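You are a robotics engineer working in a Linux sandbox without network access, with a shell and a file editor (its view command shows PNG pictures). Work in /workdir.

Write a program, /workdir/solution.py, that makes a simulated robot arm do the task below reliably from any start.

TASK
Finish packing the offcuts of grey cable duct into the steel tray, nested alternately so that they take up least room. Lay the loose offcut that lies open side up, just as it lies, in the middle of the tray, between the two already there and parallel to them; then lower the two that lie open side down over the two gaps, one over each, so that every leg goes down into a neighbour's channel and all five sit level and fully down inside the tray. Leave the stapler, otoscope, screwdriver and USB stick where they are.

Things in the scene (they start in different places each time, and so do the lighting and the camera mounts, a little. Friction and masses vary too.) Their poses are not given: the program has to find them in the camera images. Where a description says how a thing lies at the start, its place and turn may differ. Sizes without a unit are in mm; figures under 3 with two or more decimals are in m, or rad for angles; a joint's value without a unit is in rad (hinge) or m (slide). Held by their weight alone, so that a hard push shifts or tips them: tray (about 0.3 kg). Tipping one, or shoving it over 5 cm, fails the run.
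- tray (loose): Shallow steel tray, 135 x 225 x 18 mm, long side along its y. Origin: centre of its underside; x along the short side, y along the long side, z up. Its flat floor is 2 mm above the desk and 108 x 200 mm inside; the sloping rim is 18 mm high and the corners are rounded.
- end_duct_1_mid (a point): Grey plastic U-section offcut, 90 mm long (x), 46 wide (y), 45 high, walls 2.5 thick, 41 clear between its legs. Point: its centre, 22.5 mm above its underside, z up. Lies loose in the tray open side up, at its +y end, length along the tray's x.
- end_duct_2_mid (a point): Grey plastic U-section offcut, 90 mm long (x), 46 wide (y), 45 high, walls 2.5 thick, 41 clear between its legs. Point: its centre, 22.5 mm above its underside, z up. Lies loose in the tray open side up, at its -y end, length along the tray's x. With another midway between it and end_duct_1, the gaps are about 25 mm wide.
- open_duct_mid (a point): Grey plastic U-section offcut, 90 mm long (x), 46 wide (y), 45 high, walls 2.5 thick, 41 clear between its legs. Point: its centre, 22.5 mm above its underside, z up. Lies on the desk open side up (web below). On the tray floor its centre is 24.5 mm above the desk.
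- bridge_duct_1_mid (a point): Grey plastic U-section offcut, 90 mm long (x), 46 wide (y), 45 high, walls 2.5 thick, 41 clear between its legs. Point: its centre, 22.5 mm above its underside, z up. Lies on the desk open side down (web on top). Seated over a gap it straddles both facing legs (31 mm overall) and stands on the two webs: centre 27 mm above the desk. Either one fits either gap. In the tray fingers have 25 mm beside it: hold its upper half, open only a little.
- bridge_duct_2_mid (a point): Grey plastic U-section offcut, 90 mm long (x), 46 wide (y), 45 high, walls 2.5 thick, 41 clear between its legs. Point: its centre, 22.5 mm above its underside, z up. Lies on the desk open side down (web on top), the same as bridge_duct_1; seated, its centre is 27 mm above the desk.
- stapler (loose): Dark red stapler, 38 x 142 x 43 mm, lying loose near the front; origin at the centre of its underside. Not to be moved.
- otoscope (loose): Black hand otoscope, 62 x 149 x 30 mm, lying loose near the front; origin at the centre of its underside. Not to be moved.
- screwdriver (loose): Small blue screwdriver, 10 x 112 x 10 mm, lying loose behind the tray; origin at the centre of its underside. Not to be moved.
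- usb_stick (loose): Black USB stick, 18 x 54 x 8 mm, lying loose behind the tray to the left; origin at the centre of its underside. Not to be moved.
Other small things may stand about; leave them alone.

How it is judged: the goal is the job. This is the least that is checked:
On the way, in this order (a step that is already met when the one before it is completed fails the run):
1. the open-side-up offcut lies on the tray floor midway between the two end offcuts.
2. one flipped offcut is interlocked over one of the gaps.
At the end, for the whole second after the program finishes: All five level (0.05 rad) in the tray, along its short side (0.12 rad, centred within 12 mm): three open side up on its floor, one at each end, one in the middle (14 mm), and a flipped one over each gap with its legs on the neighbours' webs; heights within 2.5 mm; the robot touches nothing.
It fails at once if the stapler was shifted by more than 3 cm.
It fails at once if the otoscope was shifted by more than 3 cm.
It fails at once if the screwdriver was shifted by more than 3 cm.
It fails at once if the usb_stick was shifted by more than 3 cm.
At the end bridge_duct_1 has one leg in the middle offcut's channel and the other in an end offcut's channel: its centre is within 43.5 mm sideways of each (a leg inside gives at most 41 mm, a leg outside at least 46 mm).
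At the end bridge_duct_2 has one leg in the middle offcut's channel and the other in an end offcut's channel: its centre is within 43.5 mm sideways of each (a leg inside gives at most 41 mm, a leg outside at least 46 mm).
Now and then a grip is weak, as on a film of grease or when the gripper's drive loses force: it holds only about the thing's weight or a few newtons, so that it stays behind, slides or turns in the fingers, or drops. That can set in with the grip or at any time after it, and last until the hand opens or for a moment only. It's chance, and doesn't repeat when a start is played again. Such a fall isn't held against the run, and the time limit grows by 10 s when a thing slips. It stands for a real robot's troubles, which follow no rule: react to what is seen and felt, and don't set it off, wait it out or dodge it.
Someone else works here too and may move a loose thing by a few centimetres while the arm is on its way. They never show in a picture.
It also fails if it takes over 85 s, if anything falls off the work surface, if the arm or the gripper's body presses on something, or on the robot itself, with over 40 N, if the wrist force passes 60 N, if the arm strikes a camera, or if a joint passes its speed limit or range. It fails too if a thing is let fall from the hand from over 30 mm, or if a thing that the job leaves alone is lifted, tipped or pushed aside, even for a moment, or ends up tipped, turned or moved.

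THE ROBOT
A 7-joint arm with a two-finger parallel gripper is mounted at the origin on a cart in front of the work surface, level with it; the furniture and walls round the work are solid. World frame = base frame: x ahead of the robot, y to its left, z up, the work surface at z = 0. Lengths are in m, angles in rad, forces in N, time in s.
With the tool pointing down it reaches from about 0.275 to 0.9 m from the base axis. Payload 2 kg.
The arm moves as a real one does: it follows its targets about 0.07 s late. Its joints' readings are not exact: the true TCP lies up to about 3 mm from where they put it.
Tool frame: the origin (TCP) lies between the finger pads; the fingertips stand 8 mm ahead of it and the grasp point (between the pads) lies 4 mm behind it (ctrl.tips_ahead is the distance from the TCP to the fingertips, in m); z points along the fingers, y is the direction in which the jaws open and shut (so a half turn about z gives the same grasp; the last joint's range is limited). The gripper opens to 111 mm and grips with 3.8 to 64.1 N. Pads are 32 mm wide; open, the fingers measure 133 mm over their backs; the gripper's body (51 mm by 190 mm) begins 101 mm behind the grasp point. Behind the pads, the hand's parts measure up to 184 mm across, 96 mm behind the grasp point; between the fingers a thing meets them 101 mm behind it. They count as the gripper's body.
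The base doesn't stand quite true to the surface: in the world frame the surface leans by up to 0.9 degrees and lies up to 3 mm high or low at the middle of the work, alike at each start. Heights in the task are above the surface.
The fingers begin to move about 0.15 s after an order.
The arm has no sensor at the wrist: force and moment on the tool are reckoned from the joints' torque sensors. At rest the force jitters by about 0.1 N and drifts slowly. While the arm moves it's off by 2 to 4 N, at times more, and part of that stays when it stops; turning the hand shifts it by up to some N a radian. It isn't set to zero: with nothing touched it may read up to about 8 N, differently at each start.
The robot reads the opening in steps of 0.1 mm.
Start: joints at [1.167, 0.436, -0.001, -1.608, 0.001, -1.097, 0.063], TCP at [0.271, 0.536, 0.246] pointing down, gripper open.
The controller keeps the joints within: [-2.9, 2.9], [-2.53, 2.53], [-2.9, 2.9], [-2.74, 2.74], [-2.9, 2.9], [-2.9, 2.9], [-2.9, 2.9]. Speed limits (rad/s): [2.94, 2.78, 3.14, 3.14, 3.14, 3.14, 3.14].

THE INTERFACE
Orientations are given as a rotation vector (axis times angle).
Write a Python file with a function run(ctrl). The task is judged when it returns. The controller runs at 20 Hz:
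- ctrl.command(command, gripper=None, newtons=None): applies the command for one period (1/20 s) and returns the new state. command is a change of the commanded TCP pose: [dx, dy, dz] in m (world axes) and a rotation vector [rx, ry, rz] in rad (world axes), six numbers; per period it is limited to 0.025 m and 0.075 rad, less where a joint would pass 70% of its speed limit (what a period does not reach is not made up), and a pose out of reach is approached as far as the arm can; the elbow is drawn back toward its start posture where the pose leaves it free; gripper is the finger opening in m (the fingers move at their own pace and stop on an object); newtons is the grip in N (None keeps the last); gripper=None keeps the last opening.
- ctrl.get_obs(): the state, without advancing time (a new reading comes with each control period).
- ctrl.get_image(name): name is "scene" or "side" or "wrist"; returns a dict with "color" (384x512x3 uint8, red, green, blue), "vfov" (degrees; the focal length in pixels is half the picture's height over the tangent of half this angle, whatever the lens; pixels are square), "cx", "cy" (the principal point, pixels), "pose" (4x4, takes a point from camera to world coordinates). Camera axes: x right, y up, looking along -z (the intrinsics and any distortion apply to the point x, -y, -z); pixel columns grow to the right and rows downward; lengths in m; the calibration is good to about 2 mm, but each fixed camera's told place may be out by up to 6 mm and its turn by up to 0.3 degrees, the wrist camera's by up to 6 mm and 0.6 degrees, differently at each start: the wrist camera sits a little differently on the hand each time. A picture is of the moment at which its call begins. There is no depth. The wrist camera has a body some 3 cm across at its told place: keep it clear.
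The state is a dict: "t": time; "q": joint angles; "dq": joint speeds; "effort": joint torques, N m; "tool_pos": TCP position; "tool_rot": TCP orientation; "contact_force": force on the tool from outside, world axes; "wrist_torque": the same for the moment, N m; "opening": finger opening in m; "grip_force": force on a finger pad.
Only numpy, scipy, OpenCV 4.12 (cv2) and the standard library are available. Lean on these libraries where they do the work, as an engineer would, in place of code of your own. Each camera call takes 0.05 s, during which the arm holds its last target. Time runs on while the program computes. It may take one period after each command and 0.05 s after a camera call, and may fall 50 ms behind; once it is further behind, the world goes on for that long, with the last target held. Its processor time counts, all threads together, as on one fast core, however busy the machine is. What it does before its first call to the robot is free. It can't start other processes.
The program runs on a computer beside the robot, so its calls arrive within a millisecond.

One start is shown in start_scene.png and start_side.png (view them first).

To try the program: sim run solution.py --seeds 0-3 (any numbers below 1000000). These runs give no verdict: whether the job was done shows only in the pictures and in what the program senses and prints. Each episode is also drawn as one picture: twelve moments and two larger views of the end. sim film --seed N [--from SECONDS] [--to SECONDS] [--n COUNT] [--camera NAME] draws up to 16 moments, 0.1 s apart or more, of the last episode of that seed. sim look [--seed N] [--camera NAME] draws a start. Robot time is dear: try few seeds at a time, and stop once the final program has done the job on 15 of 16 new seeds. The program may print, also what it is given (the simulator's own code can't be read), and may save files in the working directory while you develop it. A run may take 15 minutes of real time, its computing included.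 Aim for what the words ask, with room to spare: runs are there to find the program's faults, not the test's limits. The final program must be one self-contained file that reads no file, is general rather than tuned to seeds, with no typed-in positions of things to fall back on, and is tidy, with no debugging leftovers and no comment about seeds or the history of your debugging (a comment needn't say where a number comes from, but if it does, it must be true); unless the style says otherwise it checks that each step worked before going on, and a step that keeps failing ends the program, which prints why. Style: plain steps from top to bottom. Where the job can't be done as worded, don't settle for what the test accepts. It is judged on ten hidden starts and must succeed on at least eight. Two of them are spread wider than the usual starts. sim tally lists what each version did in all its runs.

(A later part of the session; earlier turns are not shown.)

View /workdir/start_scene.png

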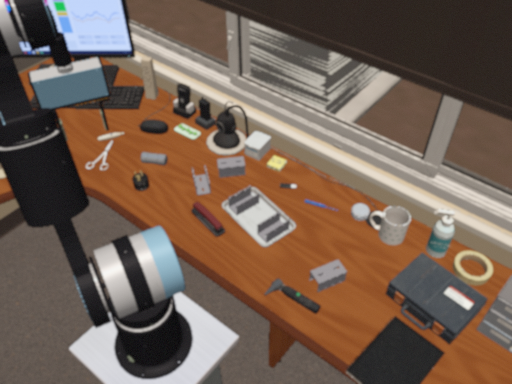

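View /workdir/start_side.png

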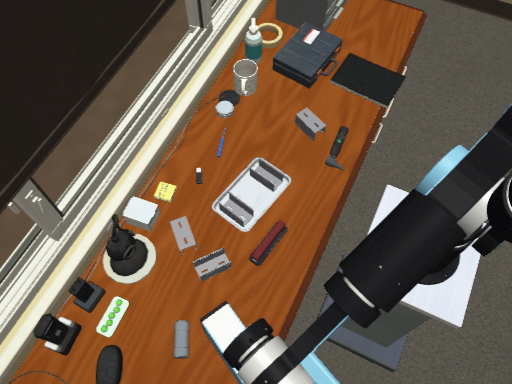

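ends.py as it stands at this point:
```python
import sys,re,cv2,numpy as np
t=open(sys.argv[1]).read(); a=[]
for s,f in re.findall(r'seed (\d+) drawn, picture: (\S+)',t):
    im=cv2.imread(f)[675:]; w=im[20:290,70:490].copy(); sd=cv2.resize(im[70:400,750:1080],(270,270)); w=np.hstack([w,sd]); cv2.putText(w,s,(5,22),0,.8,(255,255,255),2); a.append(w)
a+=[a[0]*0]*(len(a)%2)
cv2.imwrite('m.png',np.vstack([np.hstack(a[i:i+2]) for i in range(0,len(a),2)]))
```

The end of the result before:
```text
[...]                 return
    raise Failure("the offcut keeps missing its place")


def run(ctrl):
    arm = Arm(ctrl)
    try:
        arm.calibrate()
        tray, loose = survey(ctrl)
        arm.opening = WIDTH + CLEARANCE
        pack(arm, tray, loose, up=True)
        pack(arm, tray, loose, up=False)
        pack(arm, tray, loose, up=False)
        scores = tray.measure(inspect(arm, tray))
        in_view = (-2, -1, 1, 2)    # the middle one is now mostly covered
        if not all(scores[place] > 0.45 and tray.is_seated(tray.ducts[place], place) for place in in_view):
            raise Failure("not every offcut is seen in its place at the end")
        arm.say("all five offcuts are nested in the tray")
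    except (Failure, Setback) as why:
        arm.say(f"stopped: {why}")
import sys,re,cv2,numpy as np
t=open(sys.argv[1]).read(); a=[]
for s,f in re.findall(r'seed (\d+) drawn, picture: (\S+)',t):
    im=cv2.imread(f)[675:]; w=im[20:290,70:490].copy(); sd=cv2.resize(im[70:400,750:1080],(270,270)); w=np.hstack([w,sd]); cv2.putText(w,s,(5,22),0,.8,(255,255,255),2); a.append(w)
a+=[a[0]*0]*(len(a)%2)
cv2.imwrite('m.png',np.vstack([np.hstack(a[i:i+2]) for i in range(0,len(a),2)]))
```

```bash
cd /workdir && sim run solution.py --seeds 3000-3003 > o1.txt 2>&1; cat o1.txt; python3 ends.py o1.txt
```

View /workdir/m.png

```text
seed 3000: ran (43.43 s, 1.58 s of it while the program computed)
  peaks (forces smoothed over 0.04 s; joint_speed as a share of its limit): {'wrist_N': 19.5, 'joint_speed': 0.38}; upsets: ['open_duct was moved 17 mm at 1.9 s']
  printed:
    42.1 s: all five offcuts are nested in the tray
seed 3001: ran (54.17 s, 2.17 s of it while the program computed)
  peaks (forces smoothed over 0.04 s; joint_speed as a share of its limit): {'wrist_N': 21.07, 'joint_speed': 0.42}
  printed:
    23.5 s: the grip is poor, so the offcut is put back
    52.9 s: all five offcuts are nested in the tray
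seed 3002: ran (41.3 s, 1.55 s of it while the program computed)
  peaks (forces smoothed over 0.04 s; joint_speed as a share of its limit): {'wrist_N': 17.2, 'joint_speed': 0.44}
  printed:
    40.0 s: all five offcuts are nested in the tray
seed 3003: ran (37.43 s, 0.97 s of it while the program computed)
  peaks (forces smoothed over 0.04 s; joint_speed as a share of its limit): {'wrist_N': 19.57, 'joint_speed': 0.56}
  printed:
    36.1 s: all five offcuts are nested in the tray
seed 3000 drawn, picture: /workdir/pics/film_49_3000.png
seed 3001 drawn, picture: /workdir/pics/film_49_3001.png
seed 3002 drawn, picture: /workdir/pics/film_49_3002.png
seed 3003 drawn, picture: /workdir/pics/film_49_3003.png
4 run
```

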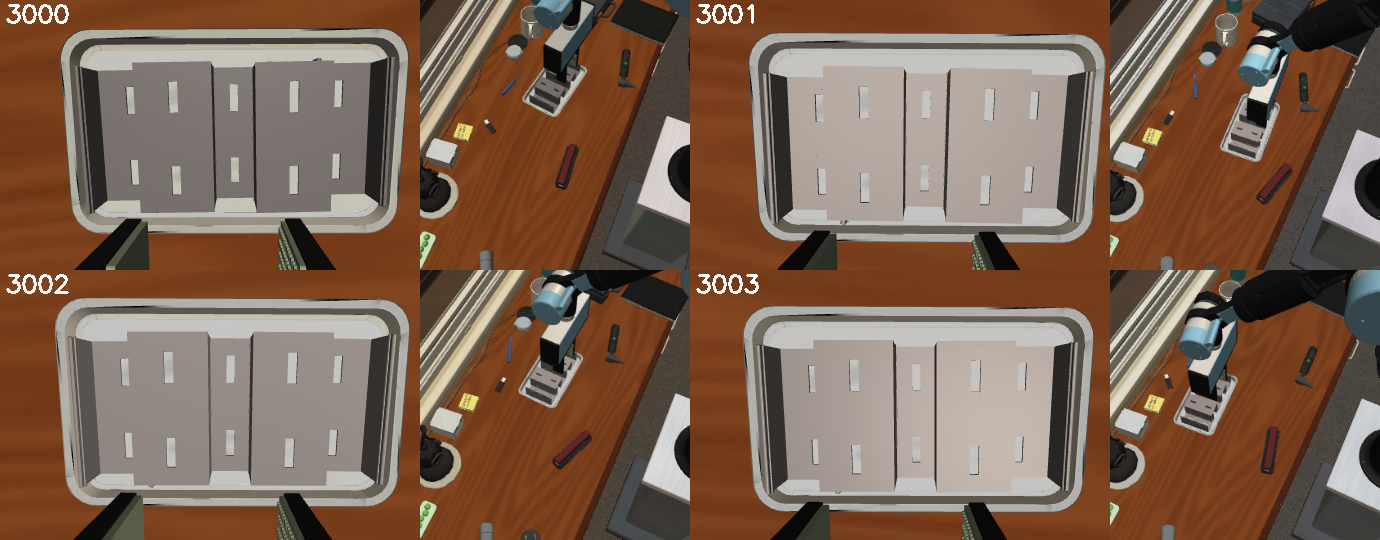

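```bash
cd /workdir && sim run solution.py --seeds 3004-3007 > o2.txt 2>&1; cat o2.txt; python3 ends.py o2.txt
```

View /workdir/m.png

```text
seed 3004: ran (40.62 s, 3.47 s of it while the program computed)
  peaks (forces smoothed over 0.04 s; joint_speed as a share of its limit): {'wrist_N': 14.17, 'joint_speed': 0.54}
  printed:
    39.3 s: all five offcuts are nested in the tray
seed 3005: ran (44.31 s, 3.96 s of it while the program computed)
  peaks (forces smoothed over 0.04 s; joint_speed as a share of its limit): {'wrist_N': 20.6, 'joint_speed': 0.3}; upsets: ['open_duct was moved 35 mm at 5.7 s']
  printed:
    43.0 s: all five offcuts are nested in the tray
seed 3006: ran (42.45 s, 4.35 s of it while the program computed)
  peaks (forces smoothed over 0.04 s; joint_speed as a share of its limit): {'wrist_N': 24.65, 'joint_speed': 0.66}; upsets: ['open_duct was moved 27 mm at 4.0 s']
  printed:
    41.1 s: all five offcuts are nested in the tray
seed 3007: ran (39.82 s, 1.72 s of it while the program computed)
  peaks (forces smoothed over 0.04 s; joint_speed as a share of its limit): {'wrist_N': 22.18, 'joint_speed': 0.55}; upsets: ['open_duct was moved 22 mm at 3.4 s']
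  printed:
    38.5 s: all five offcuts are nested in the tray
seed 3004 drawn, picture: /workdir/pics/film_53_3004.png
seed 3005 drawn, picture: /workdir/pics/film_53_3005.png
seed 3006 drawn, picture: /workdir/pics/film_53_3006.png
seed 3007 drawn, picture: /workdir/pics/film_53_3007.png
4 run
```

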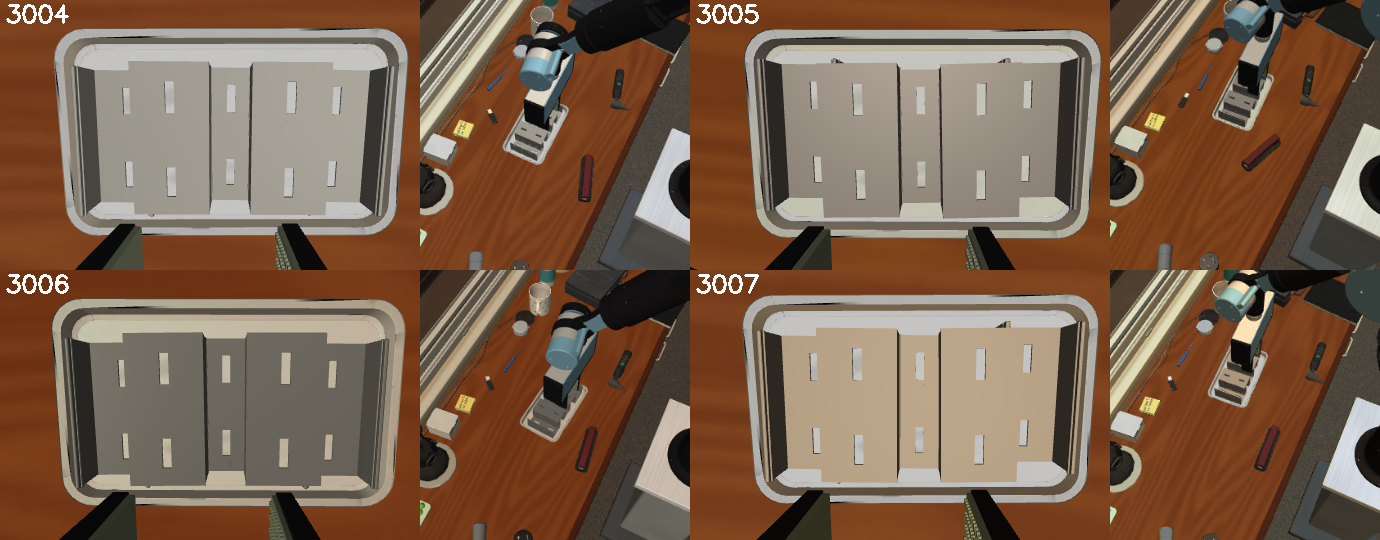

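```bash
cd /workdir && sim run solution.py --seeds 3008-3011 > o3.txt 2>&1; cat o3.txt; python3 ends.py o3.txt
```

View /workdir/m.png

```text
seed 3008: ran (39.7 s, 1.75 s of it while the program computed)
  peaks (forces smoothed over 0.04 s; joint_speed as a share of its limit): {'wrist_N': 23.3, 'joint_speed': 0.33}; upsets: ['open_duct was moved 26 mm at 2.9 s']
  printed:
    38.4 s: all five offcuts are nested in the tray
seed 3009: ran (41.02 s, 1.82 s of it while the program computed)
  peaks (forces smoothed over 0.04 s; joint_speed as a share of its limit): {'wrist_N': 16.31, 'joint_speed': 0.61}; upsets: ['open_duct was moved 21 mm at 4.2 s']
  printed:
    39.7 s: all five offcuts are nested in the tray
seed 3010: ran (42.19 s, 1.74 s of it while the program computed)
  peaks (forces smoothed over 0.04 s; joint_speed as a share of its limit): {'wrist_N': 23.64, 'joint_speed': 0.36}; upsets: ['open_duct was moved 18 mm at 3.4 s']
  printed:
    37.9 s: no firm contact was felt at the bottom
    40.9 s: all five offcuts are nested in the tray
seed 3011: ran (39.34 s, 2.14 s of it while the program computed)
  peaks (forces smoothed over 0.04 s; joint_speed as a share of its limit): {'wrist_N': 18.31, 'joint_speed': 0.24}; upsets: ['open_duct was moved 27 mm at 2.4 s']
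  printed:
    38.0 s: all five offcuts are nested in the tray
seed 3008 drawn, picture: /workdir/pics/film_57_3008.png
seed 3009 drawn, picture: /workdir/pics/film_57_3009.png
seed 3010 drawn, picture: /workdir/pics/film_57_3010.png
seed 3011 drawn, picture: /workdir/pics/film_57_3011.png
4 run
```

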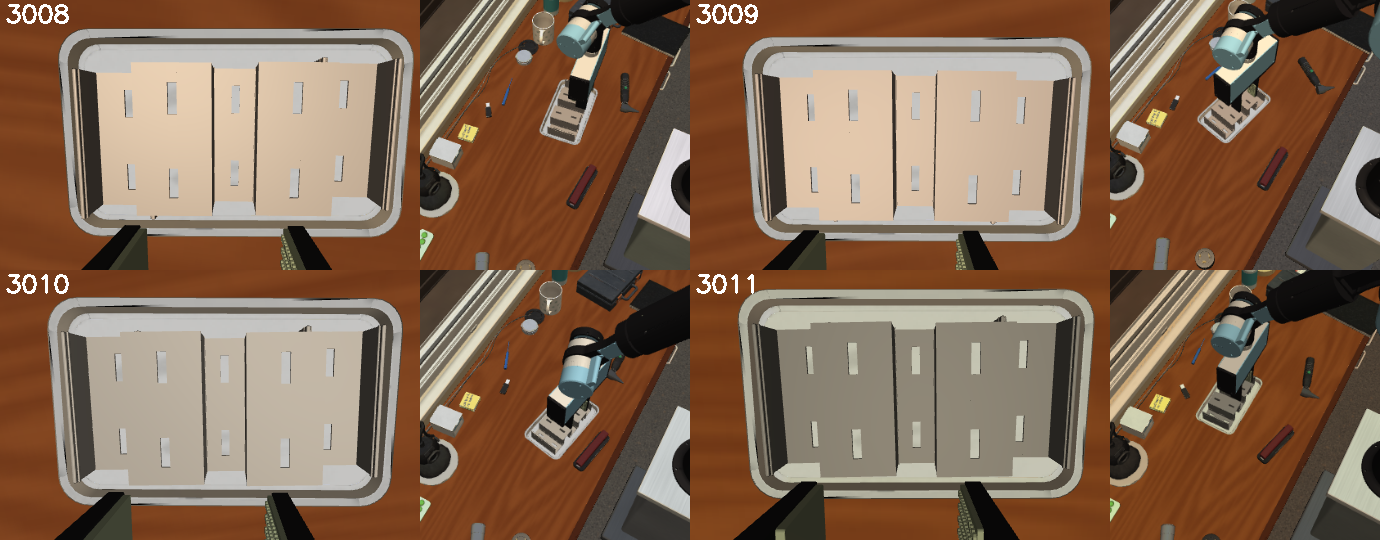

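```bash
cd /workdir && sim run solution.py --seeds 3012-3015 > o4.txt 2>&1; cat o4.txt; python3 ends.py o4.txt
```

View /workdir/m.png

```bash
cd /workdir && sim tally solution.py 2>&1 | tail -40; echo ----; sim tally 2>&1 | tail -70
```

```text
seed 3012: ran (44.36 s, 3.16 s of it while the program computed)
  peaks (forces smoothed over 0.04 s; joint_speed as a share of its limit): {'wrist_N': 20.58, 'joint_speed': 0.34}
  printed:
    43.1 s: all five offcuts are nested in the tray
seed 3013: ran (50.41 s, 2.96 s of it while the program computed)
  peaks (forces smoothed over 0.04 s; joint_speed as a share of its limit): {'wrist_N': 24.99, 'joint_speed': 0.54}
  printed:
    31.5 s: the offcut slipped out of the fingers
    49.1 s: all five offcuts are nested in the tray
seed 3014: ran (40.83 s, 1.72 s of it while the program computed)
  peaks (forces smoothed over 0.04 s; joint_speed as a share of its limit): {'wrist_N': 12.95, 'joint_speed': 0.63}; upsets: ['open_duct was moved 22 mm at 3.4 s']
  printed:
    39.5 s: all five offcuts are nested in the tray
seed 3015: ran (39.52 s, 1.92 s of it while the program computed)
  peaks (forces smoothed over 0.04 s; joint_speed as a share of its limit): {'wrist_N': 19.25, 'joint_speed': 0.55}; upsets: ['open_duct was moved 17 mm at 2.5 s']
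  printed:
    38.2 s: all five offcuts are nested in the tray
seed 3012 drawn, picture: /workdir/pics/film_61_3012.png
seed 3013 drawn, picture: /workdir/pics/film_61_3013.png
seed 3014 drawn, picture: /workdir/pics/film_61_3014.png
seed 3015 drawn, picture: /workdir/pics/film_61_3015.png
4 run
```

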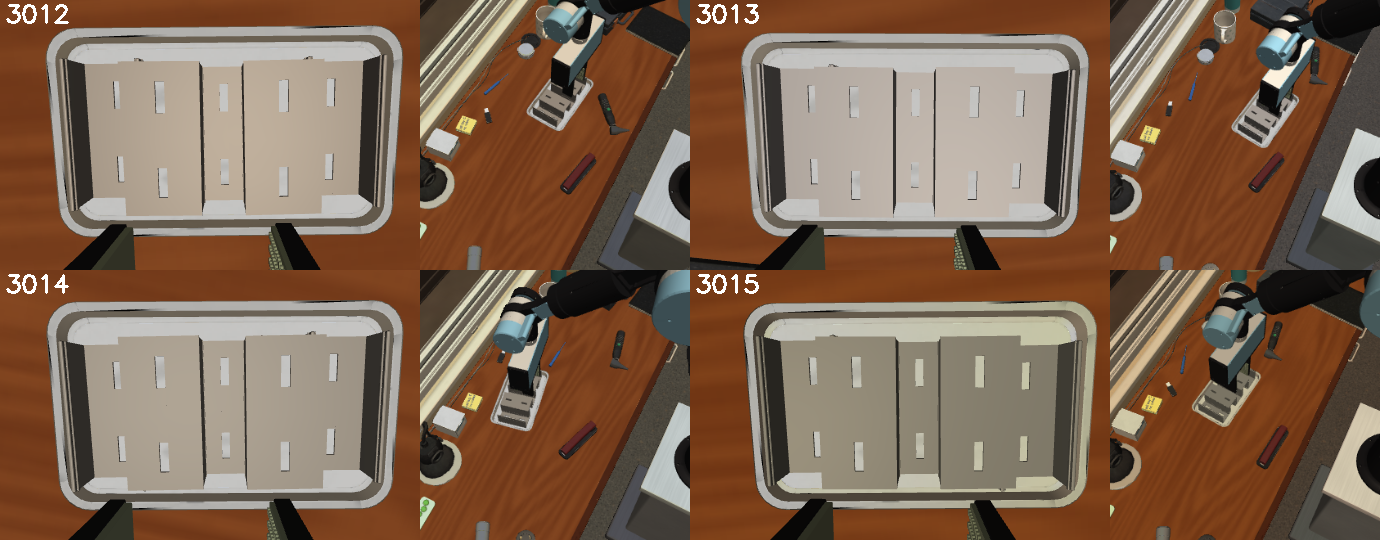

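```text
versions 1-2: 5 runs
version 3, dev.py: 2 runs, on seeds 1-2; peak wrist force 36 N, highest fall 0 mm, largest shift of a thing to be left alone 0 mm
version 4, dev.py: 4 runs, on seeds 2-5; peak wrist force 33 N, highest fall 0 mm, largest shift of a thing to be left alone 0 mm
version 5, devs.py: 2 runs, on seeds 6-7; peak wrist force 21 N, highest fall 59 mm, largest shift of a thing to be left alone 0 mm
version 6, devs.py: 4 runs, on seeds 8-11; peak wrist force 30 N, highest fall 37 mm, largest shift of a thing to be left alone 0 mm
version 7, devs.py: 3 runs, on seeds 8-10; peak wrist force 26 N, highest fall 50 mm, largest shift of a thing to be left alone 0 mm
version 8, devs.py: 1 runs, on seeds 9; peak wrist force 18 N, highest fall 7 mm, largest shift of a thing to be left alone 0 mm
version 9, dev.py: 4 runs, on seeds 12-15; peak wrist force 25 N, highest fall 0 mm, largest shift of a thing to be left alone 0 mm
version 10, devs.py: 2 runs, on seeds 115,118; peak wrist force 27 N, highest fall 37 mm, largest shift of a thing to be left alone 0 mm
version 11, solution.py: 16 runs, on seeds 2000-2015; peak wrist force 26 N, highest fall 0 mm, largest shift of a thing to be left alone 0 mm
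version 12, dev.py: 1 runs, on seeds 2011; peak wrist force 22 N, highest fall 0 mm, largest shift of a thing to be left alone 0 mm
version 13, dev.py: 1 runs, on seeds 2011; peak wrist force 23 N, highest fall 0 mm, largest shift of a thing to be left alone 0 mm
version 14, solution.py as it stands: 16 runs, on seeds 3000-3015; peak wrist force 25 N, highest fall 20 mm, largest shift of a thing to be left alone 0 mm
----
versions 1-2: 5 runs
version 3, dev.py: 2 runs, on seeds 1-2; peak wrist force 36 N, highest fall 0 mm, largest shift of a thing to be left alone 0 mm
version 4, dev.py: 4 runs, on seeds 2-5; peak wrist force 33 N, highest fall 0 mm, largest shift of a thing to be left alone 0 mm
version 5, devs.py: 2 runs, on seeds 6-7; peak wrist force 21 N, highest fall 59 mm, largest shift of a thing to be left alone 0 mm
version 6, devs.py: 4 runs, on seeds 8-11; peak wrist force 30 N, highest fall 37 mm, largest shift of a thing to be left alone 0 mm
version 7, devs.py: 3 runs, on seeds 8-10; peak wrist force 26 N, highest fall 50 mm, largest shift of a thing to be left alone 0 mm
version 8, devs.py: 1 runs, on seeds 9; peak wrist force 18 N, highest fall 7 mm, largest shift of a thing to be left alone 0 mm
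version 9, dev.py: 4 runs, on seeds 12-15; peak wrist force 25 N, highest fall 0 mm, largest shift of a thing to be left alone 0 mm
version 10, devs.py: 2 runs, on seeds 115,118; peak wrist force 27 N, highest fall 37 mm, largest shift of a thing to be left alone 0 mm
version 11, solution.py: 16 runs, on seeds 2000-2015; peak wrist force 26 N, highest fall 0 mm, largest shift of a thing to be left alone 0 mm
version 12, dev.py: 1 runs, on seeds 2011; peak wrist force 22 N, highest fall 0 mm, largest shift of a thing to be left alone 0 mm
version 13, dev.py: 1 runs, on seeds 2011; peak wrist force 23 N, highest fall 0 mm, largest shift of a thing to be left alone 0 mm
version 14, solution.py as it stands: 16 runs, on seeds 3000-3015; peak wrist force 25 N, highest fall 20 mm, largest shift of a thing to be left alone 0 mm
```

```bash
cd /workdir && sim film --seed 3013 --from 30.3 --to 32.5 --n 12 --camera wrist | tee f.txt; cp $(grep -o '/workdir/\S*png' f.txt | head -1) m.png
```

View /workdir/m.png

```text
picture: /workdir/pics/part_3_3013.png
```

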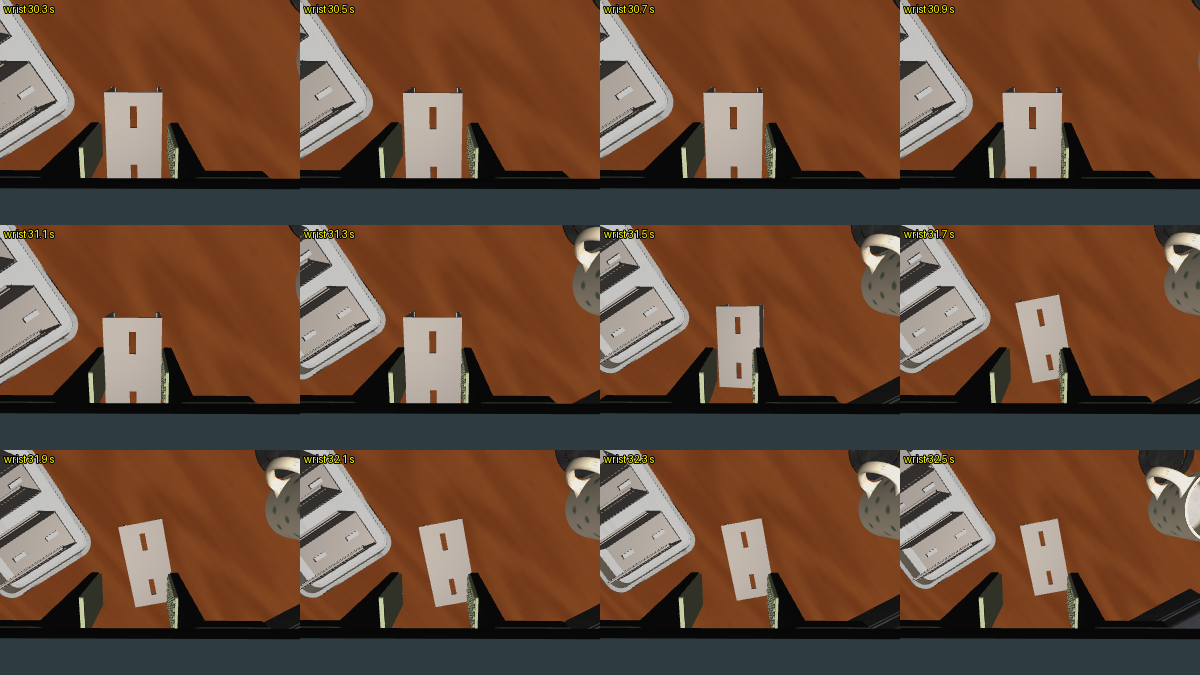

